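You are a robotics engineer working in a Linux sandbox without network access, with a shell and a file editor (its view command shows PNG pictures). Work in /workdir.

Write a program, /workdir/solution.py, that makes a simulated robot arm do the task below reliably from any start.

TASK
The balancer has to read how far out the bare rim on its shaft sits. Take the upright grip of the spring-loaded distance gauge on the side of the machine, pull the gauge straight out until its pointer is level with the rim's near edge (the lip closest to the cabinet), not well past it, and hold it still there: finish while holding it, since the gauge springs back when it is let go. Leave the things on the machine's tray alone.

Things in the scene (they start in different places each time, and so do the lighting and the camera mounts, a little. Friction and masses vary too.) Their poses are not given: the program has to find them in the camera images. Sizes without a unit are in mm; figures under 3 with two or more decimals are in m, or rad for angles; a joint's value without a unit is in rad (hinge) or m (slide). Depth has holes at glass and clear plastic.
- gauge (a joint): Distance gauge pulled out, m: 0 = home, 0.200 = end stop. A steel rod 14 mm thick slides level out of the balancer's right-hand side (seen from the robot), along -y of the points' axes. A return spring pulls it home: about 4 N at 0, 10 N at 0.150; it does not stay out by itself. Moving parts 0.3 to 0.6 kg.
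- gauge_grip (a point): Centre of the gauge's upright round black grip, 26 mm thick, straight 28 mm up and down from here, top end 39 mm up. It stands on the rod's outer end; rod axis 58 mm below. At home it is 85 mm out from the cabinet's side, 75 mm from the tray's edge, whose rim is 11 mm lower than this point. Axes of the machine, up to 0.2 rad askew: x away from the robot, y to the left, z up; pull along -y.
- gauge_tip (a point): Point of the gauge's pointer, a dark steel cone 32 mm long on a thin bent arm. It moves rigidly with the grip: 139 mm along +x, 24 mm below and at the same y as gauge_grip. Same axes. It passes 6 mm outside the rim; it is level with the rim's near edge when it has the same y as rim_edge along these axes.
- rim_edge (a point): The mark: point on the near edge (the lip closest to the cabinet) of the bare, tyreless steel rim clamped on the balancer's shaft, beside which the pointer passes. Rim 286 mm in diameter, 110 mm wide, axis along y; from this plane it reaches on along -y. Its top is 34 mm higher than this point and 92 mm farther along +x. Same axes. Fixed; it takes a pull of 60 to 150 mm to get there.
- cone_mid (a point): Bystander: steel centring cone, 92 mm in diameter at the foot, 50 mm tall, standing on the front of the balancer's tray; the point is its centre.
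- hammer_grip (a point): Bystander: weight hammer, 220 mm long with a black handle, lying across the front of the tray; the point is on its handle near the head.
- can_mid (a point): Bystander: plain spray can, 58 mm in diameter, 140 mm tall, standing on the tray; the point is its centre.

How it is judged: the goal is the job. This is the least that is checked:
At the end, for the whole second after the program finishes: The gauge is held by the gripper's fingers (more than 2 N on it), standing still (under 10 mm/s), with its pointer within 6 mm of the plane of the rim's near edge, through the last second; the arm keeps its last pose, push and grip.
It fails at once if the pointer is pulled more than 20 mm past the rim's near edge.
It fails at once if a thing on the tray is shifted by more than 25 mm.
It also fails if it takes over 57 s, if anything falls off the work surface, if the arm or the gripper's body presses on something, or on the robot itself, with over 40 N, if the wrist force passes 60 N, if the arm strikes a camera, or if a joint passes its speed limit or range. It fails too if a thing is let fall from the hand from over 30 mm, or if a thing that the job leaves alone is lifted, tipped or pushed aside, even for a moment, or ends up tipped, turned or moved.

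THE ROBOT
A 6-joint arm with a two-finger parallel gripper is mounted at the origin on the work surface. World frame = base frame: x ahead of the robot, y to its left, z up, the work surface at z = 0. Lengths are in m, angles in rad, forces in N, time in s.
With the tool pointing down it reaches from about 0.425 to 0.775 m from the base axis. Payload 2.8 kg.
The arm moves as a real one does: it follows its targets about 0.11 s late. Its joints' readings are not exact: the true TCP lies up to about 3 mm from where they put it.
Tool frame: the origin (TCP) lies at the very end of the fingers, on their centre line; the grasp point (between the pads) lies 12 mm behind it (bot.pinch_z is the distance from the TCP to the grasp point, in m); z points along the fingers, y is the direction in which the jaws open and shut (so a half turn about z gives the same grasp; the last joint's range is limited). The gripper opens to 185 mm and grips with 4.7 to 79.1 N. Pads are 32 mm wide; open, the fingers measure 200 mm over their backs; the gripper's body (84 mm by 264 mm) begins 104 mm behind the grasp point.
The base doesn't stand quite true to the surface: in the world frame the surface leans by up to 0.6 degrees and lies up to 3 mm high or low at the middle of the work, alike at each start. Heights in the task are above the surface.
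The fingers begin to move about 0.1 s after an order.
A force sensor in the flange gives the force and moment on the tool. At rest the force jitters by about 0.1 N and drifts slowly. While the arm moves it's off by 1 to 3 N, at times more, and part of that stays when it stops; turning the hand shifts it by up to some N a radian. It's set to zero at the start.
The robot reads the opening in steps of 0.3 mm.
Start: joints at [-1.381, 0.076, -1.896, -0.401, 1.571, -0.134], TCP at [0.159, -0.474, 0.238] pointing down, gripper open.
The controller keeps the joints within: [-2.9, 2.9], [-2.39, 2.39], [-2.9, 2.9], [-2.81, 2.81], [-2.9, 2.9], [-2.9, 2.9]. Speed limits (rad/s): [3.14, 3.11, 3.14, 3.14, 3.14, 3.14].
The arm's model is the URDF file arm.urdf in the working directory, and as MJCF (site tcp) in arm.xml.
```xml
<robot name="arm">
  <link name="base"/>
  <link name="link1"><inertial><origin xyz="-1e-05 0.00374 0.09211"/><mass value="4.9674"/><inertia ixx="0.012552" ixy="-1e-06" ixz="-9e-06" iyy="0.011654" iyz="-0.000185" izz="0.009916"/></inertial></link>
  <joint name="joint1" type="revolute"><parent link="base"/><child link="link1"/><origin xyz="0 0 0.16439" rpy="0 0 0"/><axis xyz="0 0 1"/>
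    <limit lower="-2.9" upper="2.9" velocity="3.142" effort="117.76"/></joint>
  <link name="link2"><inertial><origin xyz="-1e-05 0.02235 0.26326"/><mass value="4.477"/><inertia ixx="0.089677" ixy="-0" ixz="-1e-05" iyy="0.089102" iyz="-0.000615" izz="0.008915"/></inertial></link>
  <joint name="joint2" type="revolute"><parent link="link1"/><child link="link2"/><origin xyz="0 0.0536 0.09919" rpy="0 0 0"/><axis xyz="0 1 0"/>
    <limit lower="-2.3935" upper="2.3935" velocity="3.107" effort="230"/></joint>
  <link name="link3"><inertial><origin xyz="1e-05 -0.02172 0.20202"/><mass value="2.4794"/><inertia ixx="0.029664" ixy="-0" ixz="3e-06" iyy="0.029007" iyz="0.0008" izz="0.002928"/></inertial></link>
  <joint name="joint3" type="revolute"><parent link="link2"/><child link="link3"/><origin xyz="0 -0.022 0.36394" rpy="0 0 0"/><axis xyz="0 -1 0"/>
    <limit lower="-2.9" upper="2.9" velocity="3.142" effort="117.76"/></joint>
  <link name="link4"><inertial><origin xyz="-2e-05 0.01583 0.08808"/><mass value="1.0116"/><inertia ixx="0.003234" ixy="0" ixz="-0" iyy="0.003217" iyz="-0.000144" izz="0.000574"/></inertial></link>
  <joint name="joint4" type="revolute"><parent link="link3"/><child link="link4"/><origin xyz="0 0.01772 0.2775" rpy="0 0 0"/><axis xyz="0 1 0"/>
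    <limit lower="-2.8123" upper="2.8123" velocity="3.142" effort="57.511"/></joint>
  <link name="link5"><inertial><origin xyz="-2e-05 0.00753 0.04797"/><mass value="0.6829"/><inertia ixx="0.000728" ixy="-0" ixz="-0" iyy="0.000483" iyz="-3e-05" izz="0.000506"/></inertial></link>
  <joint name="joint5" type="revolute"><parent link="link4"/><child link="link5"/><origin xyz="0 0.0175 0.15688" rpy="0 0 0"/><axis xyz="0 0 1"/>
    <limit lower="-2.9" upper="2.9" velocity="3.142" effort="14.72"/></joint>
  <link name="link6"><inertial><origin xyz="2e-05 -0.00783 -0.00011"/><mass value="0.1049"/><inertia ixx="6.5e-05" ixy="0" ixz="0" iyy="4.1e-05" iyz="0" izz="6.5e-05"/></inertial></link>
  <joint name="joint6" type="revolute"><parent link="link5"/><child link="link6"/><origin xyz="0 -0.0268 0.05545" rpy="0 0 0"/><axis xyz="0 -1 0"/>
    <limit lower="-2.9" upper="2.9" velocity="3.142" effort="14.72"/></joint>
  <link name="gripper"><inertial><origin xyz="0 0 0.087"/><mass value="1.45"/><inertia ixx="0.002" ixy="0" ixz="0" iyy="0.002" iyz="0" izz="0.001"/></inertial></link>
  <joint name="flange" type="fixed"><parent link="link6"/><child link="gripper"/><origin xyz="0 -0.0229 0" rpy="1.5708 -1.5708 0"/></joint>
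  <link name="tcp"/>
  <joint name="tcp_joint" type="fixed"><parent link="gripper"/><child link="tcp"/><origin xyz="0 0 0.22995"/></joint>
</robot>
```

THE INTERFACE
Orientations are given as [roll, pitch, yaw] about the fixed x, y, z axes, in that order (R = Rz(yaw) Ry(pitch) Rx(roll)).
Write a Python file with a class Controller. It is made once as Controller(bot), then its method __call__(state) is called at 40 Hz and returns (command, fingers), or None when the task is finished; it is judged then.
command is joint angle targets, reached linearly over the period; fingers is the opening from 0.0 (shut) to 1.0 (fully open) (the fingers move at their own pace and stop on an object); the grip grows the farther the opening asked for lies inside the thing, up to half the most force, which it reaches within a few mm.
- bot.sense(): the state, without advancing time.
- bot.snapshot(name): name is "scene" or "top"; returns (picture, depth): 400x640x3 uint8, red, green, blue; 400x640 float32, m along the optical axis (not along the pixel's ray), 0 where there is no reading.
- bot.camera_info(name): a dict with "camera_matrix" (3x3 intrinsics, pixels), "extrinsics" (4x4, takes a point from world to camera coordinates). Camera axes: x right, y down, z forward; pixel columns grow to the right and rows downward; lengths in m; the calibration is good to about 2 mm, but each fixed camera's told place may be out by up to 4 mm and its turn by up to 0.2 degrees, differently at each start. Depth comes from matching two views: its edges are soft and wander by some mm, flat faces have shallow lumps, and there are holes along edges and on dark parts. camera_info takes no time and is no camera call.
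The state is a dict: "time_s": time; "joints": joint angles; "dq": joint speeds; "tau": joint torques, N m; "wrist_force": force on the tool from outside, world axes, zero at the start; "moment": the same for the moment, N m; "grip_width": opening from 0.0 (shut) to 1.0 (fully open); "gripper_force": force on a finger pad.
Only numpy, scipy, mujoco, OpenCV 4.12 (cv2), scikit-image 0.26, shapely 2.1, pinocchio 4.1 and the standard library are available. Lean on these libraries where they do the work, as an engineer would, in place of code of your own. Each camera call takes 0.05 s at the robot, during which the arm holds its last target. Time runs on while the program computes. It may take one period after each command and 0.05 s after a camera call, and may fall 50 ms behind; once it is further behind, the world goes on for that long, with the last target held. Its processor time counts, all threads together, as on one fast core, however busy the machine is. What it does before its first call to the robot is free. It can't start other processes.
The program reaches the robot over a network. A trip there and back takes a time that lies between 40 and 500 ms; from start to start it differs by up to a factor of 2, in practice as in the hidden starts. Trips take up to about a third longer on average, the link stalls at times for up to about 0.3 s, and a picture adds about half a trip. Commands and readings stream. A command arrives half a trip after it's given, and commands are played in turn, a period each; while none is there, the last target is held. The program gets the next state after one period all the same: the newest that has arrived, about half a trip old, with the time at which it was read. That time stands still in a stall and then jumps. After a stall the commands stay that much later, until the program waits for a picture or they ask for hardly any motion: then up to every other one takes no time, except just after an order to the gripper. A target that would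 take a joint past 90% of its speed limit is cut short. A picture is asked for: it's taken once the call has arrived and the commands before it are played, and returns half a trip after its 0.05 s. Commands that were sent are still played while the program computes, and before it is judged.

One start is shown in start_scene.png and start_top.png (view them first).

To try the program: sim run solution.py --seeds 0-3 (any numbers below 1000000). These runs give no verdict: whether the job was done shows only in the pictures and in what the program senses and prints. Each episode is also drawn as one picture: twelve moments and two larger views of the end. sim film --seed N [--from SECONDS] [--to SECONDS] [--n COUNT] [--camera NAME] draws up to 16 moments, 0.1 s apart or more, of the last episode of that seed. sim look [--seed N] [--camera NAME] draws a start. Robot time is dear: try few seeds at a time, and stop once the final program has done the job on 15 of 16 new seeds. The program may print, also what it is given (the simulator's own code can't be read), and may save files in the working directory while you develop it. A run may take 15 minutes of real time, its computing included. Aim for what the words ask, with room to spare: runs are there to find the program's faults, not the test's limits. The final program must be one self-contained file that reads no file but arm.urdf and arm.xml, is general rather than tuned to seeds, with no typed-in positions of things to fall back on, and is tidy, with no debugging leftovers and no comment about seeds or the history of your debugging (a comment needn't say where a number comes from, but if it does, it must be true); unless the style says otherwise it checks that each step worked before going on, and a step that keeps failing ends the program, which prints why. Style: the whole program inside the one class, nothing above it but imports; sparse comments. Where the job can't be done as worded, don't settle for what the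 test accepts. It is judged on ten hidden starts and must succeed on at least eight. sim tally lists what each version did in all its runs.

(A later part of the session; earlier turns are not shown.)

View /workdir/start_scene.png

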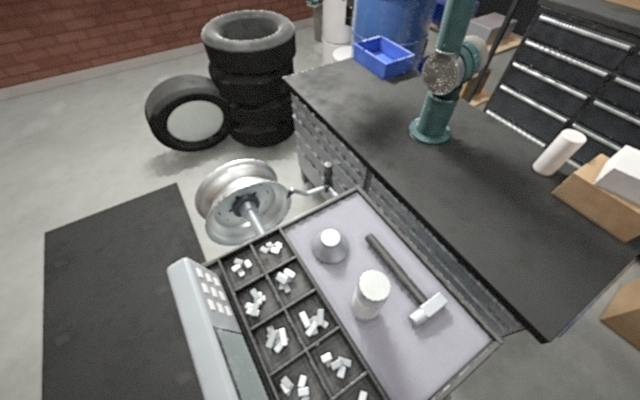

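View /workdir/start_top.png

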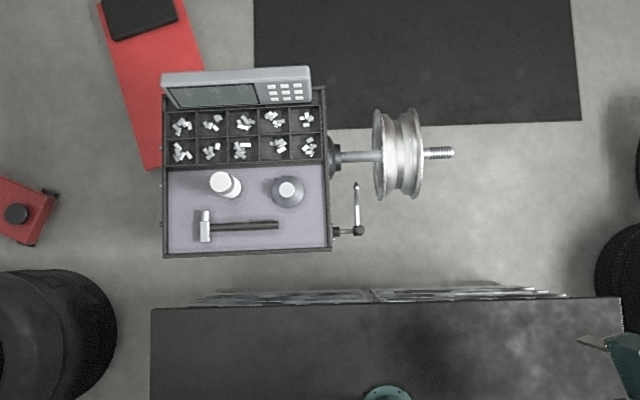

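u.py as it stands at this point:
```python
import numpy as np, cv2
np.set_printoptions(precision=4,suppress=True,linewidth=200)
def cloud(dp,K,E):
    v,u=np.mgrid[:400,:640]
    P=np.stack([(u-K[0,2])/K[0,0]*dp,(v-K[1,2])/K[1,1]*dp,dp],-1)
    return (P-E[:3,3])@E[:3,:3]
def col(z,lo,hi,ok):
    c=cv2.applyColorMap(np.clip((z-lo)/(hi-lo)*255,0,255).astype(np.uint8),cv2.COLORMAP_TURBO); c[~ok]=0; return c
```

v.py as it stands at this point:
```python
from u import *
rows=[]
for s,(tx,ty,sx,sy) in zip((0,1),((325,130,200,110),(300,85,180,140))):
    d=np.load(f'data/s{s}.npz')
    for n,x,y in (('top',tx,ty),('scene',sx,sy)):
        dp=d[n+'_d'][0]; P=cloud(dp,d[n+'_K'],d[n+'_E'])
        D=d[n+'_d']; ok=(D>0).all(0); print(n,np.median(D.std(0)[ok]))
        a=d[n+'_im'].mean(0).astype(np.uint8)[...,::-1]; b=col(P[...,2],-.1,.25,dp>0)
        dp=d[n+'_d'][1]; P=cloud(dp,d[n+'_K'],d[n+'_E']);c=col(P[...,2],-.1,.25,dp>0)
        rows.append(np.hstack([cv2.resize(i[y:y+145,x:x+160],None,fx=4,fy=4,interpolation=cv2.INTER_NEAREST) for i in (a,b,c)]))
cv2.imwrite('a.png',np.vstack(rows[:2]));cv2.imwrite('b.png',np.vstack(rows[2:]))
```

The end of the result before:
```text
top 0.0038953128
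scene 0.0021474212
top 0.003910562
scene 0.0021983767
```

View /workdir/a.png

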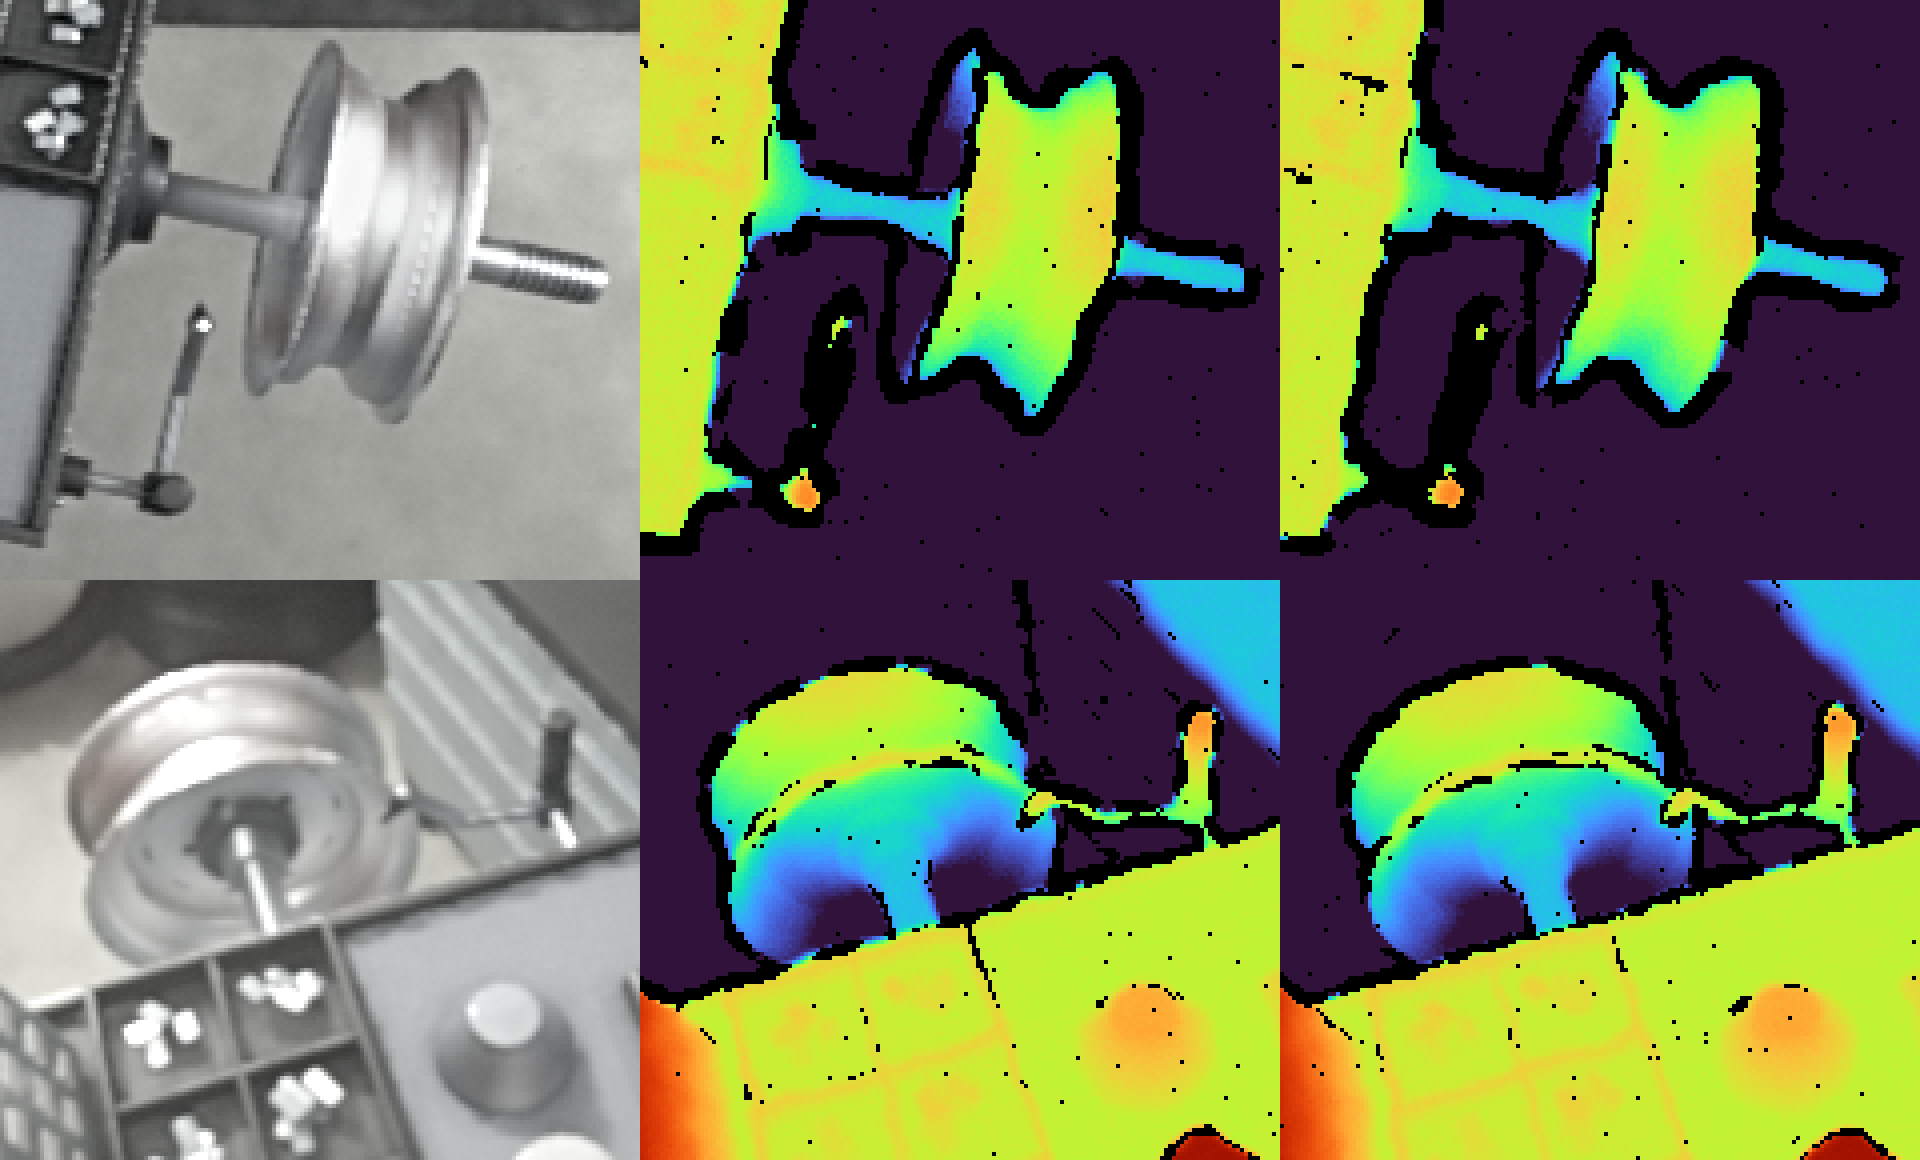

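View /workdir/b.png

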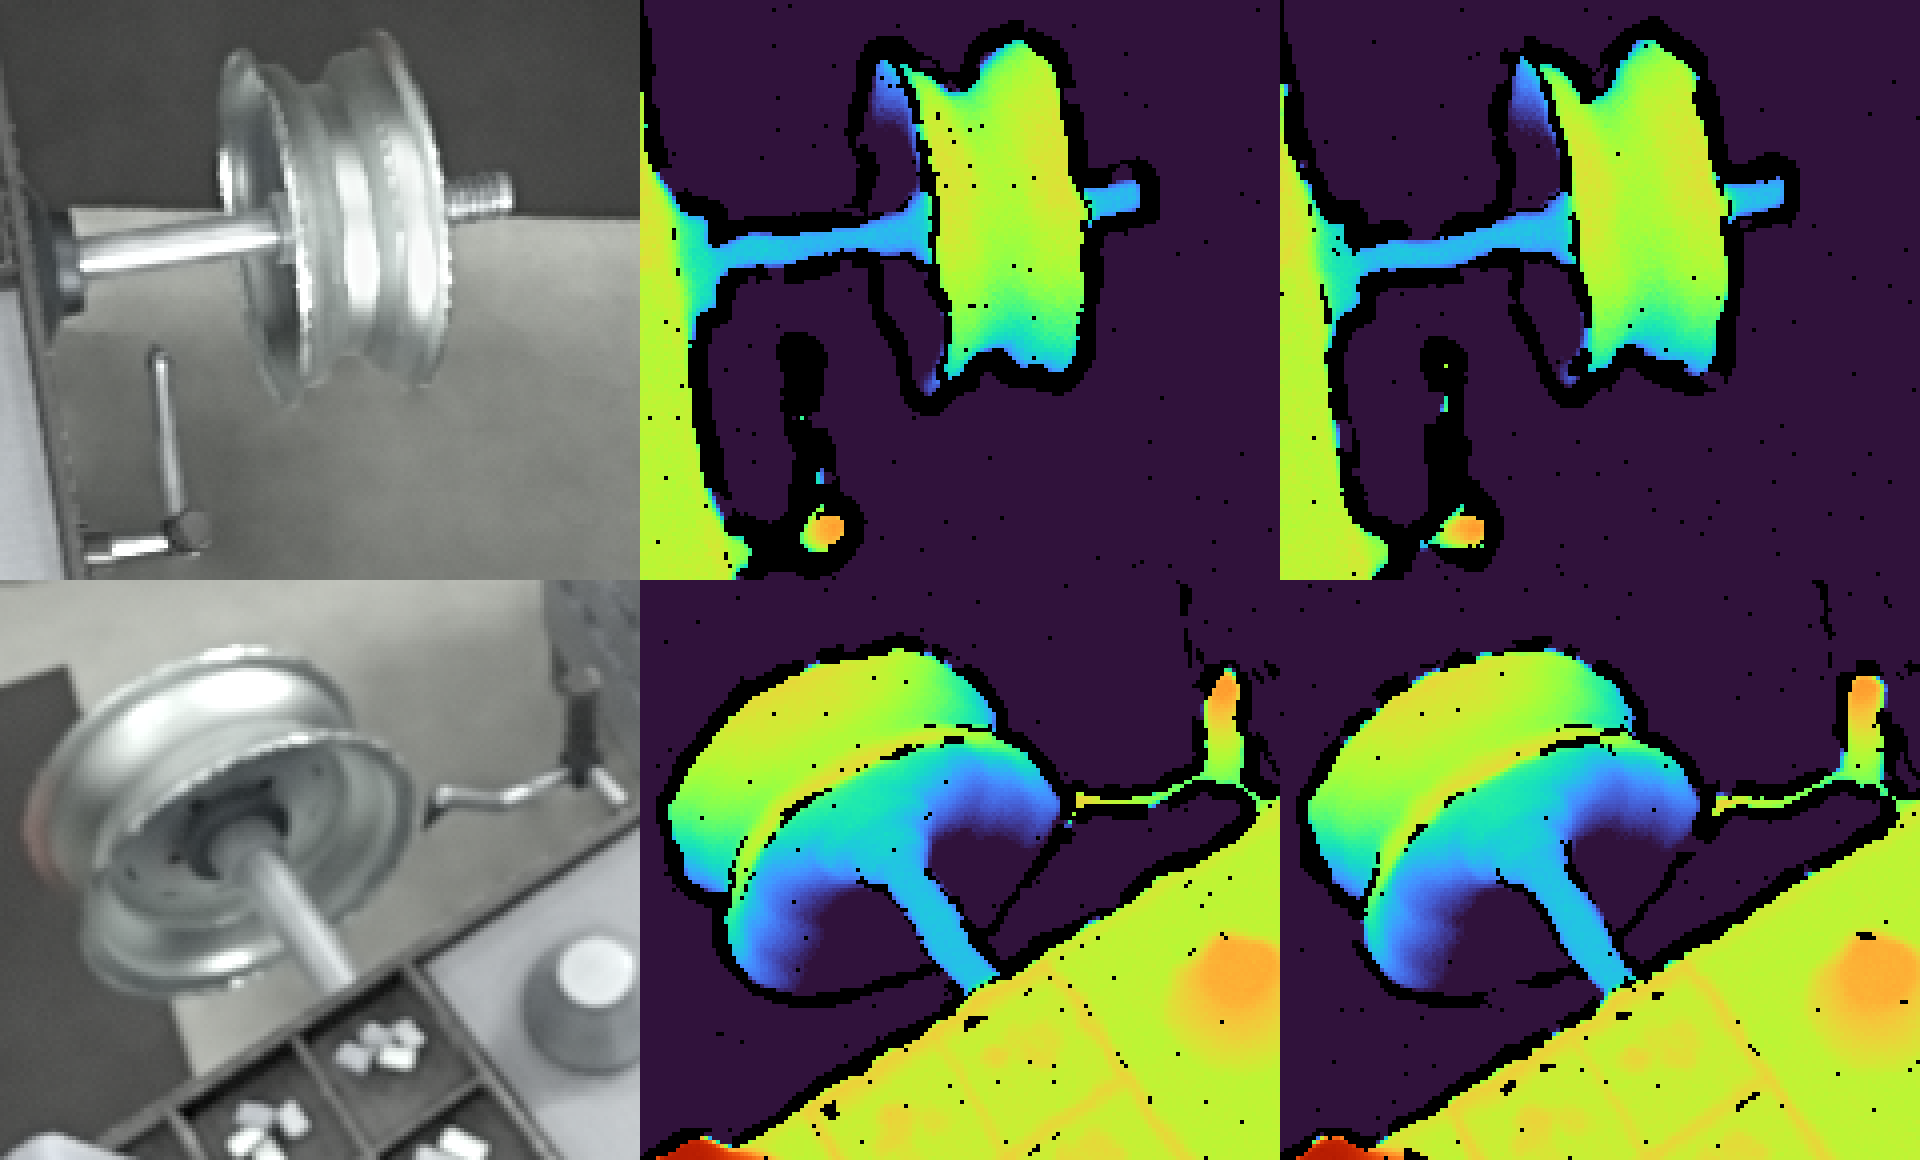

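```bash
cd /workdir; cat > v.py <<'E'
from u import *
from scipy import ndimage as ni
def plane(Q):
    m=np.ones(len(Q),bool)
    for _ in range(6):
        A=np.c_[Q[:,:2],np.ones(len(Q))]; c=np.linalg.lstsq(A[m],Q[m,2],rcond=None)[0]; r=Q[:,2]-A@c; m=abs(r)<2.5*r[m].std()
    return c,r[m].std()
out=[]
for s in range(4):
    d=np.load(f'data/s{s}.npz')
    for n in ('top','scene'):
        D=d[n+'_d']; dp=np.where((D>0).all(0),D.mean(0),0); P=cloud(dp,d[n+'_K'],d[n+'_E']); Q=P[dp>0]
        b=Q[(abs(Q[:,2])<.02)&(Q[:,0]<.22)&(Q[:,0]>-.1)&(abs(Q[:,1])<.6)]
        f=Q[Q[:,2]<-.6]; zf=np.median(f[:,2]); f=f[abs(f[:,2]-zf)<.04]
        t=Q[(Q[:,0]>.35)&(Q[:,0]<.6)&(Q[:,1]>0.1)&(Q[:,1]<.6)&(Q[:,2]>.05)]; zt=np.median(t[:,2]); t=t[abs(t[:,2]-zt)<.008]
        print(s,n,'bench',plane(b),'floor',plane(f),'tray',plane(t),zt)
        if n=='top': out.append(col(P[...,2],.08,.22,dp>0)[40:300,120:500])
cv2.imwrite('a.png',cv2.resize(np.vstack([np.hstack(out[:2]),np.hstack(out[2:])]),None,fx=2.5,fy=2.5,interpolation=0))
o=[]
for s,(x,y) in enumerate(((320,130),(300,85),(330,135),(335,110))):
    d=np.load(f'data/s{s}.npz'); o.append(cv2.resize(d['top_im'].mean(0).astype(np.uint8)[y:y+145,x:x+160,::-1],None,fx=6,fy=6,interpolation=cv2.INTER_CUBIC))
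cv2.imwrite('b.png',np.vstack([np.hstack(o[:2]),np.hstack(o[2:])]))
E
python3 v.py
```

View /workdir/a.png

View /workdir/b.png

```text
0 top bench (array([ 0.009 , -0.0011,  0.0006]), np.float64(0.001955651839867624)) floor (array([ 0.0078, -0.0018, -0.743 ]), np.float64(0.005814579831620955)) tray (array([-0.004 , -0.0029,  0.1019]), np.float64(0.0020888170923931536)) 0.09934162600433083
0 scene bench (array([ 0.0047,  0.0022, -0.0071]), np.float64(0.0011940474271354376)) floor (array([ 0.0081,  0.0032, -0.7552]), np.float64(0.004715458594173191)) tray (array([0.0056, 0.0016, 0.0889]), np.float64(0.0009022976256249248)) 0.09304242059346493
1 top bench (array([ 0.0071,  0.0028, -0.0118]), np.float64(0.001964388549255773)) floor (array([ 0.0101,  0.0021, -0.7588]), np.float64(0.005674222478147422)) tray (array([-0.0056,  0.0017,  0.0918]), np.float64(0.0018777284237324091)) 0.08992122959481066
1 scene bench (array([ 0.0081,  0.0002, -0.0105]), np.float64(0.0011210195751920405)) floor (array([ 0.0093,  0.0018, -0.7545]), np.float64(0.004802124970462731)) tray (array([0.0084, 0.0002, 0.0851]), np.float64(0.0007947977025176992)) 0.09010623778036583
2 top bench (array([ 0.0058, -0.    , -0.0065]), np.float64(0.0020024082460550555)) floor (array([ 0.0109, -0.0005, -0.7549]), np.float64(0.005517105162866106)) tray (array([0.0007, 0.0039, 0.0919]), np.float64(0.001969345724797115)) 0.09412559080469433
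2 scene bench (array([ 0.0039,  0.0015, -0.0045]), np.float64(0.0011142566060770645)) floor (array([ 0.0065,  0.0032, -0.7468]), np.float64(0.004758139667519911)) tray (array([0.0021, 0.0019, 0.092 ]), np.float64(0.0009156155533784561)) 0.09439793188991549
3 top bench (array([ 0.0042, -0.0009, -0.0037]), np.float64(0.0019828150847869402)) floor (array([ 0.009, -0.002, -0.751]), np.float64(0.005651821414615335)) tray (array([-0.0018, -0.0018,  0.0958]), np.float64(0.0021849425057731704)) 0.0949017572442209
3 scene bench (array([ 0.0068, -0.0019, -0.0112]), np.float64(0.0012346292714858595)) floor (array([ 0.0081, -0.0008, -0.7581]), np.float64(0.004957212678601173)) tray (array([ 0.0055, -0.0032,  0.086 ]), np.float64(0.0009292677180087545)) 0.08815022413594968
```

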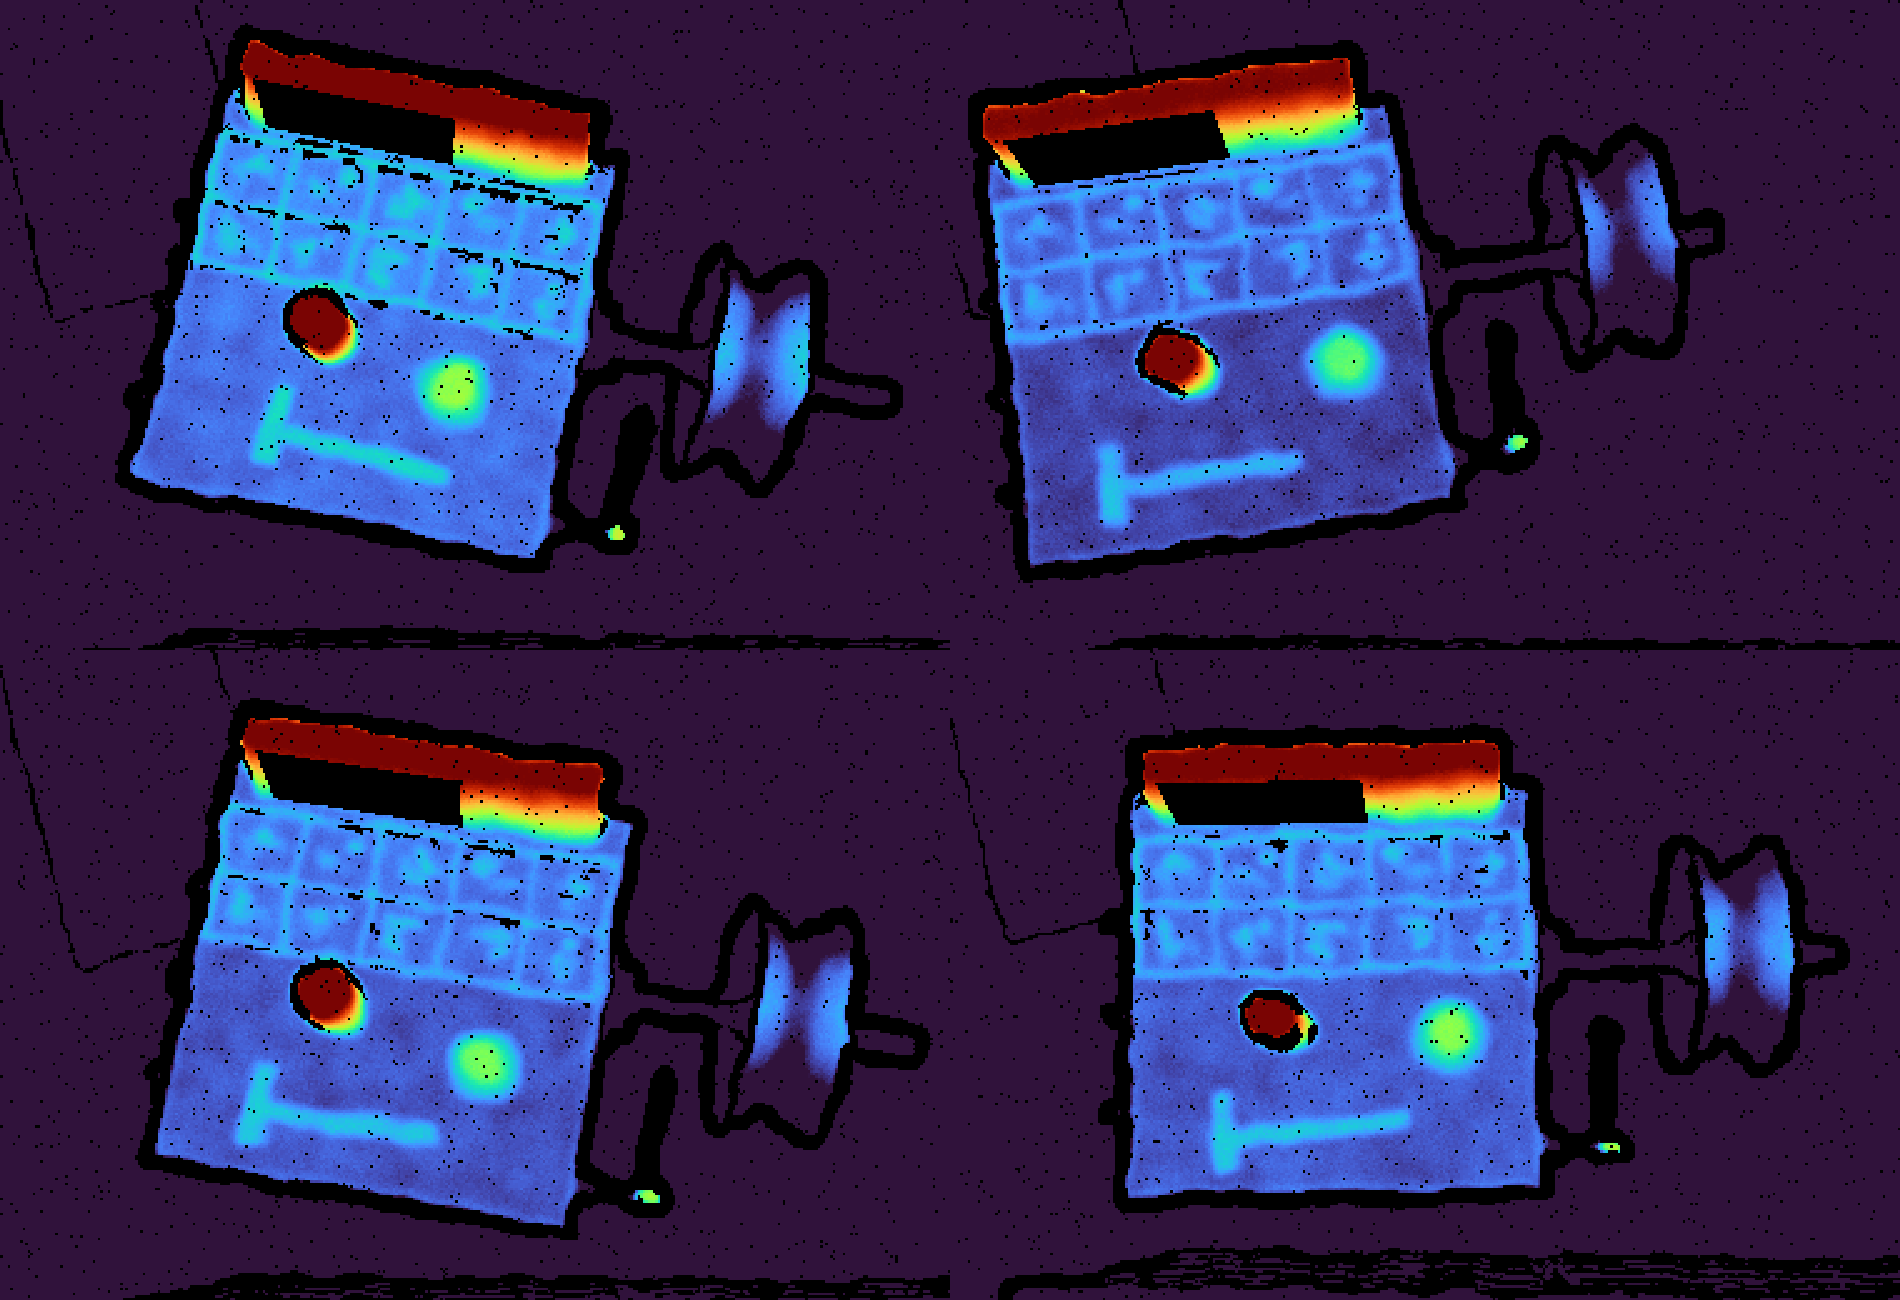

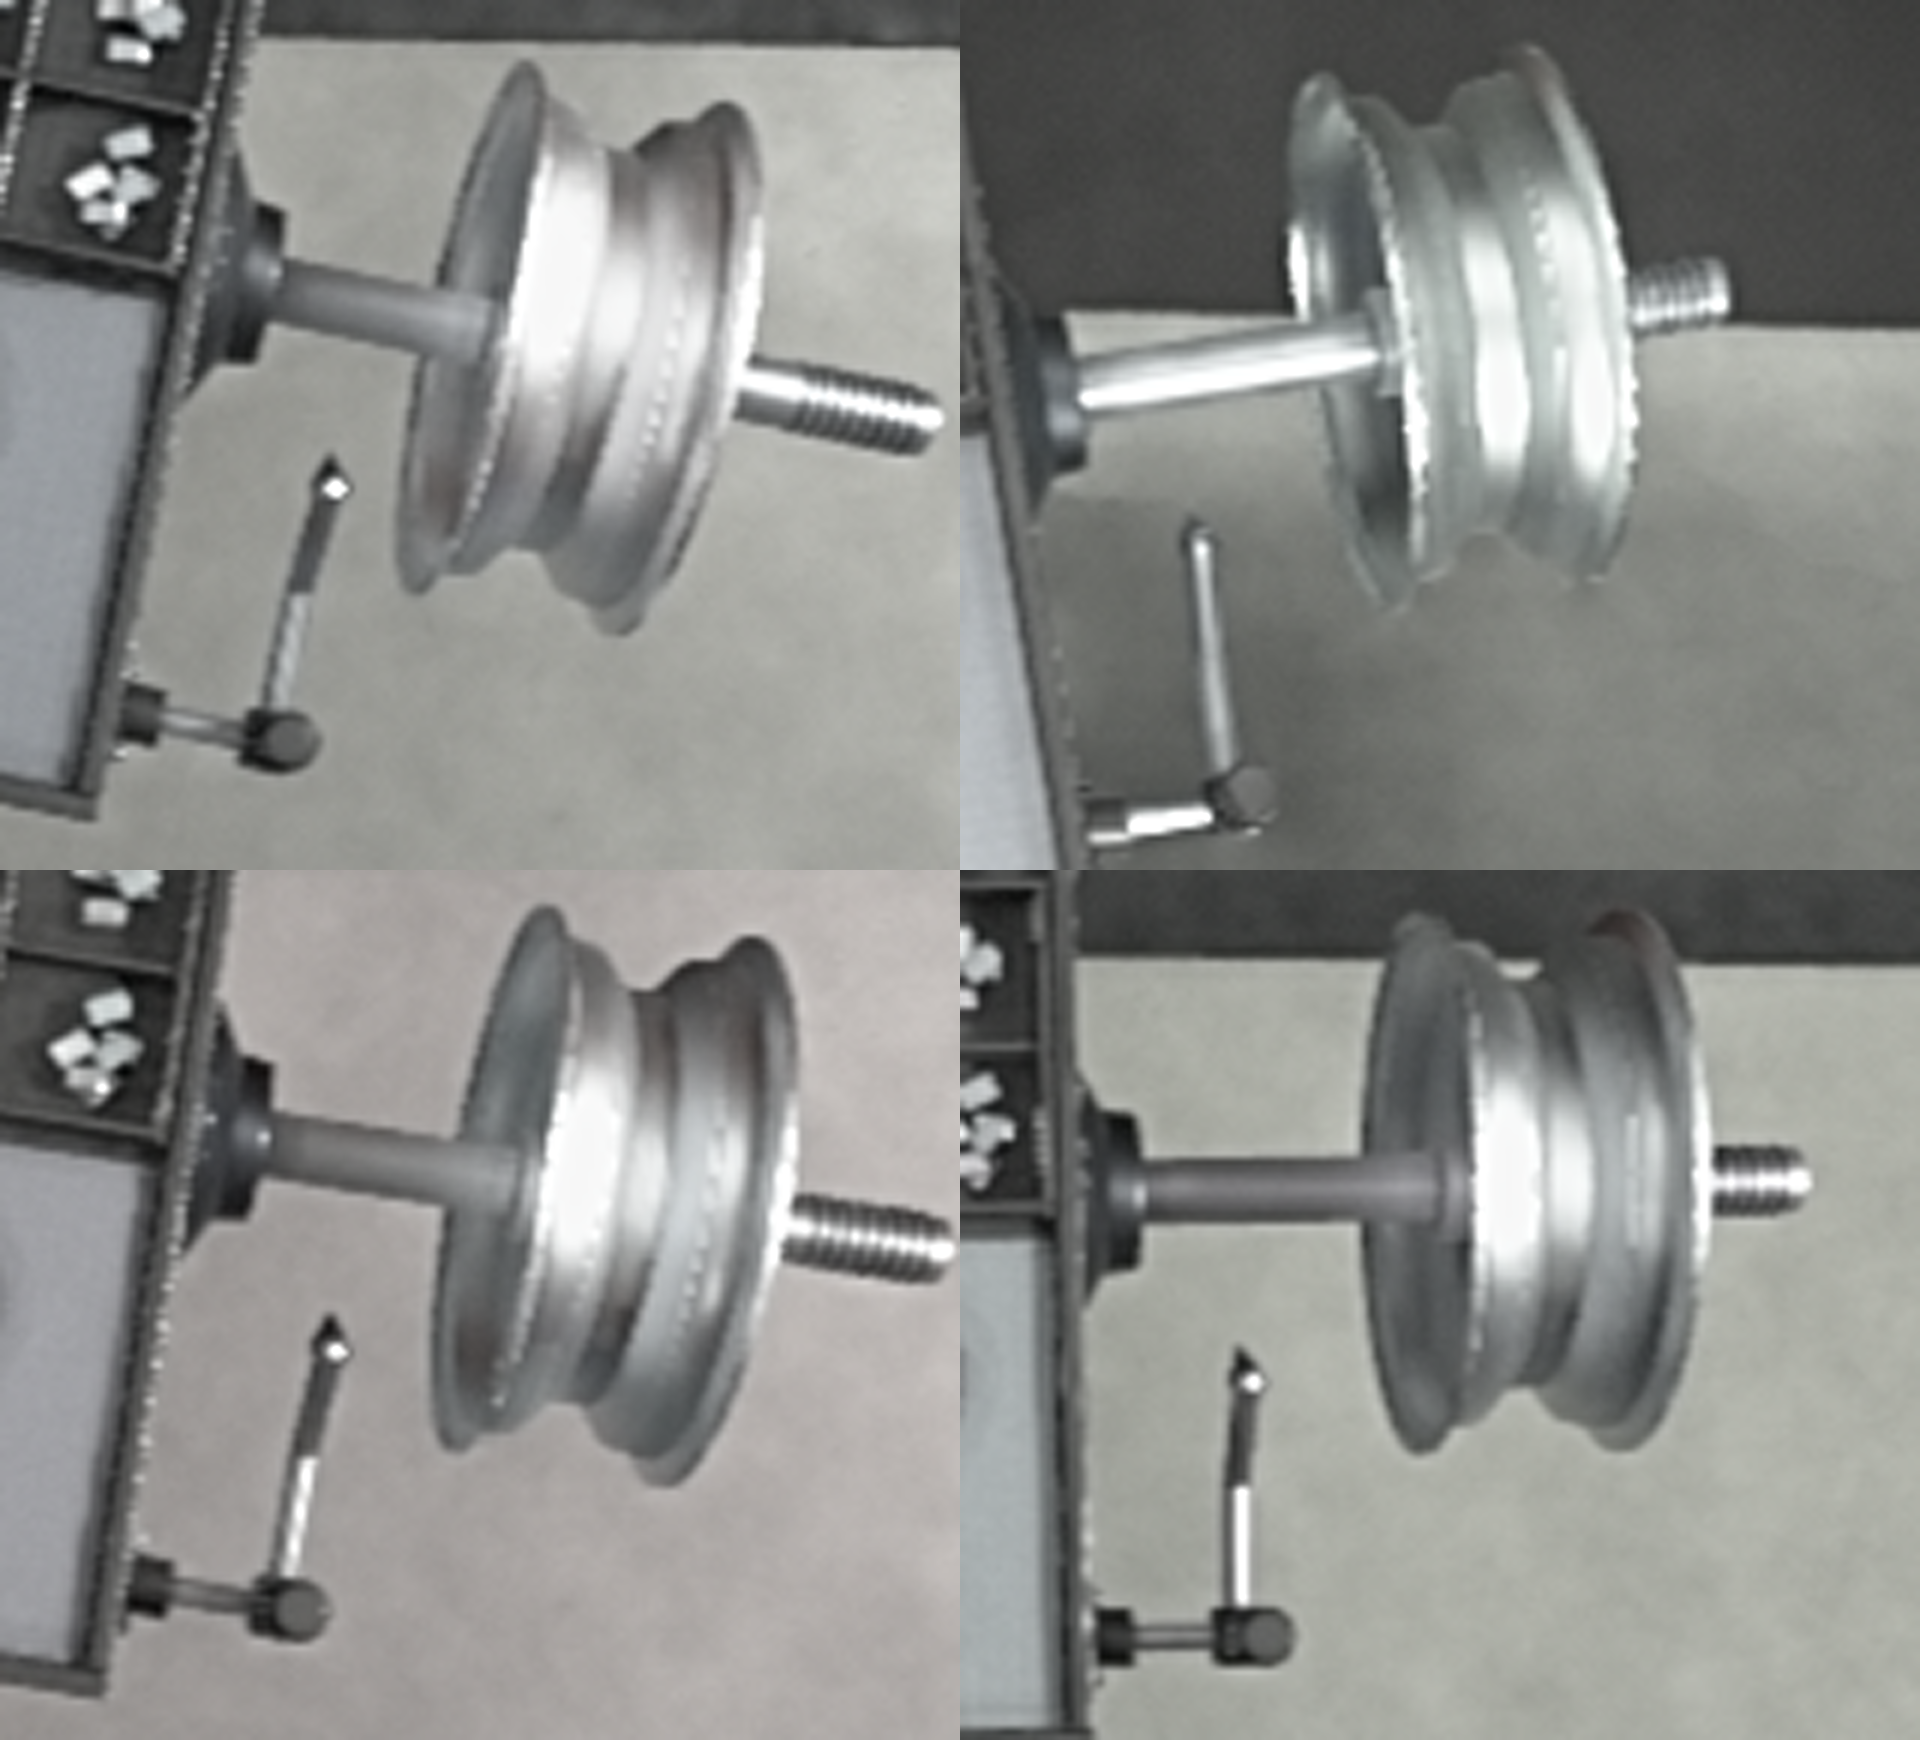

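```bash
cd /workdir; cat >> u.py <<'E'
from scipy import ndimage as ni
def rz(a): return np.array([[np.cos(a),-np.sin(a),0],[np.sin(a),np.cos(a),0],[0,0,1]])
def proj(P,K,E):
    c=P@E[:3,:3].T+E[:3,3]; return c[...,:2]/c[...,2:]*[K[0,0],K[1,1]]+K[:2,2]
def load(s,n):
    d=np.load(f'data/s{s}.npz'); D=d[n+'_d']; c=(D>0).sum(0)
    return d[n+'_im'].mean(0).astype(np.float32),np.where(c>=2,D.sum(0)/np.maximum(c,1),0),d[n+'_K'],d[n+'_E']
def coarse(dp,K,E):
    P=cloud(dp,K,E); m=(dp>0)&(P[...,2]>.06)&(P[...,2]<.14)&(P[...,0]>.25)
    m=ni.binary_opening(ni.binary_closing(m),iterations=3); L,n=ni.label(m); m=L==np.argmax(np.bincount(L[m]))
    Q=P[m]; z=np.median(Q[:,2])
    best=None
    for a in np.arange(-.3,.3,.002):
        q=Q[::3]@rz(a); lo,hi=np.percentile(q[:,:2],[.3,99.7],axis=0); A=np.prod(hi-lo)
        if best is None or A<best[0]: best=A,a,lo,hi
    _,a,lo,hi=best
    return a,rz(a)@[lo[0],lo[1],z],hi-lo
E
cat > v.py <<'E'
from u import *
o=[]
for s in range(4):
    im,dp,K,E=load(s,'top'); a,c,sz=coarse(dp,K,E); print(a,c,sz)
    x,y=np.meshgrid(np.arange(.54,-.06,-.001),np.arange(.55,-.4,-.001),indexing='ij')
    W=np.stack([x,y,0*x+.015],-1)@rz(a).T+c
    uv=proj(W,K,E).astype(np.float32); r=cv2.remap(im,uv[...,0],uv[...,1],cv2.INTER_CUBIC).clip(0,255).astype(np.uint8)[...,::-1].copy()
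    r[40::100,::4]=(0,0,255); r[::4,50::100]=(0,0,255); o.append(r)
cv2.imwrite('a.png',np.vstack([np.hstack(o[:2]),np.hstack(o[2:])]))
# side scatter
o=[]
for s in range(4):
    im,dp,K,E=load(s,'top'); a,c,sz=coarse(dp,K,E)
    img=np.zeros((450,1900,3),np.uint8)
    for n,cl in (('top',(0,255,0)),('scene',(0,128,255))):
        im,dp,K,E=load(s,n); Q=(cloud(dp,K,E)[dp>0]-c)@rz(a)
        q=Q[(Q[:,1]<-.02)&(Q[:,1]>-.4)&(Q[:,0]>-.05)&(Q[:,0]<.5)&(Q[:,2]>-.3)&(Q[:,2]<.1)]
        u=((q[:,0]+.05)*1500).astype(int); v=((.08-q[:,2])*1500).astype(int); k=(v>=0)&(v<450); img[v[k],u[k]]=cl
        q=Q[(Q[:,1]<.1)&(Q[:,1]>-.4)&(Q[:,0]>.0)&(Q[:,0]<.3)&(Q[:,2]>-.3)&(Q[:,2]<.1)]
        q=q[(q[:,0]<.1)|(abs(q[:,0]-.28)<.02)]
        u=900+((.1-q[:,1])*2000).astype(int); v=((.08-q[:,2])*2000).astype(int); k=(v>=0)&(v<450); img[v[k],u[k]]=cl
    img=cv2.dilate(img,np.ones((2,2)))
    img[120,:900:4]=255; img[::4,75:900:150]=255; img[160,900::4]=255; img[::4,900::200]=255
    o.append(img)
cv2.imwrite('b.png',np.vstack(o))
E
python3 v.py
```

View /workdir/a.png

View /workdir/b.png

```text
-0.1879999999999999 [0.4354 0.1116 0.1027] [0.4507 0.4771]
0.17400000000000043 [0.5099 0.1378 0.0941] [0.4514 0.4791]
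-0.16999999999999987 [0.4106 0.1121 0.0979] [0.4546 0.4784]
0.03800000000000031 [0.4413 0.0455 0.0984] [0.4533 0.4798]
```

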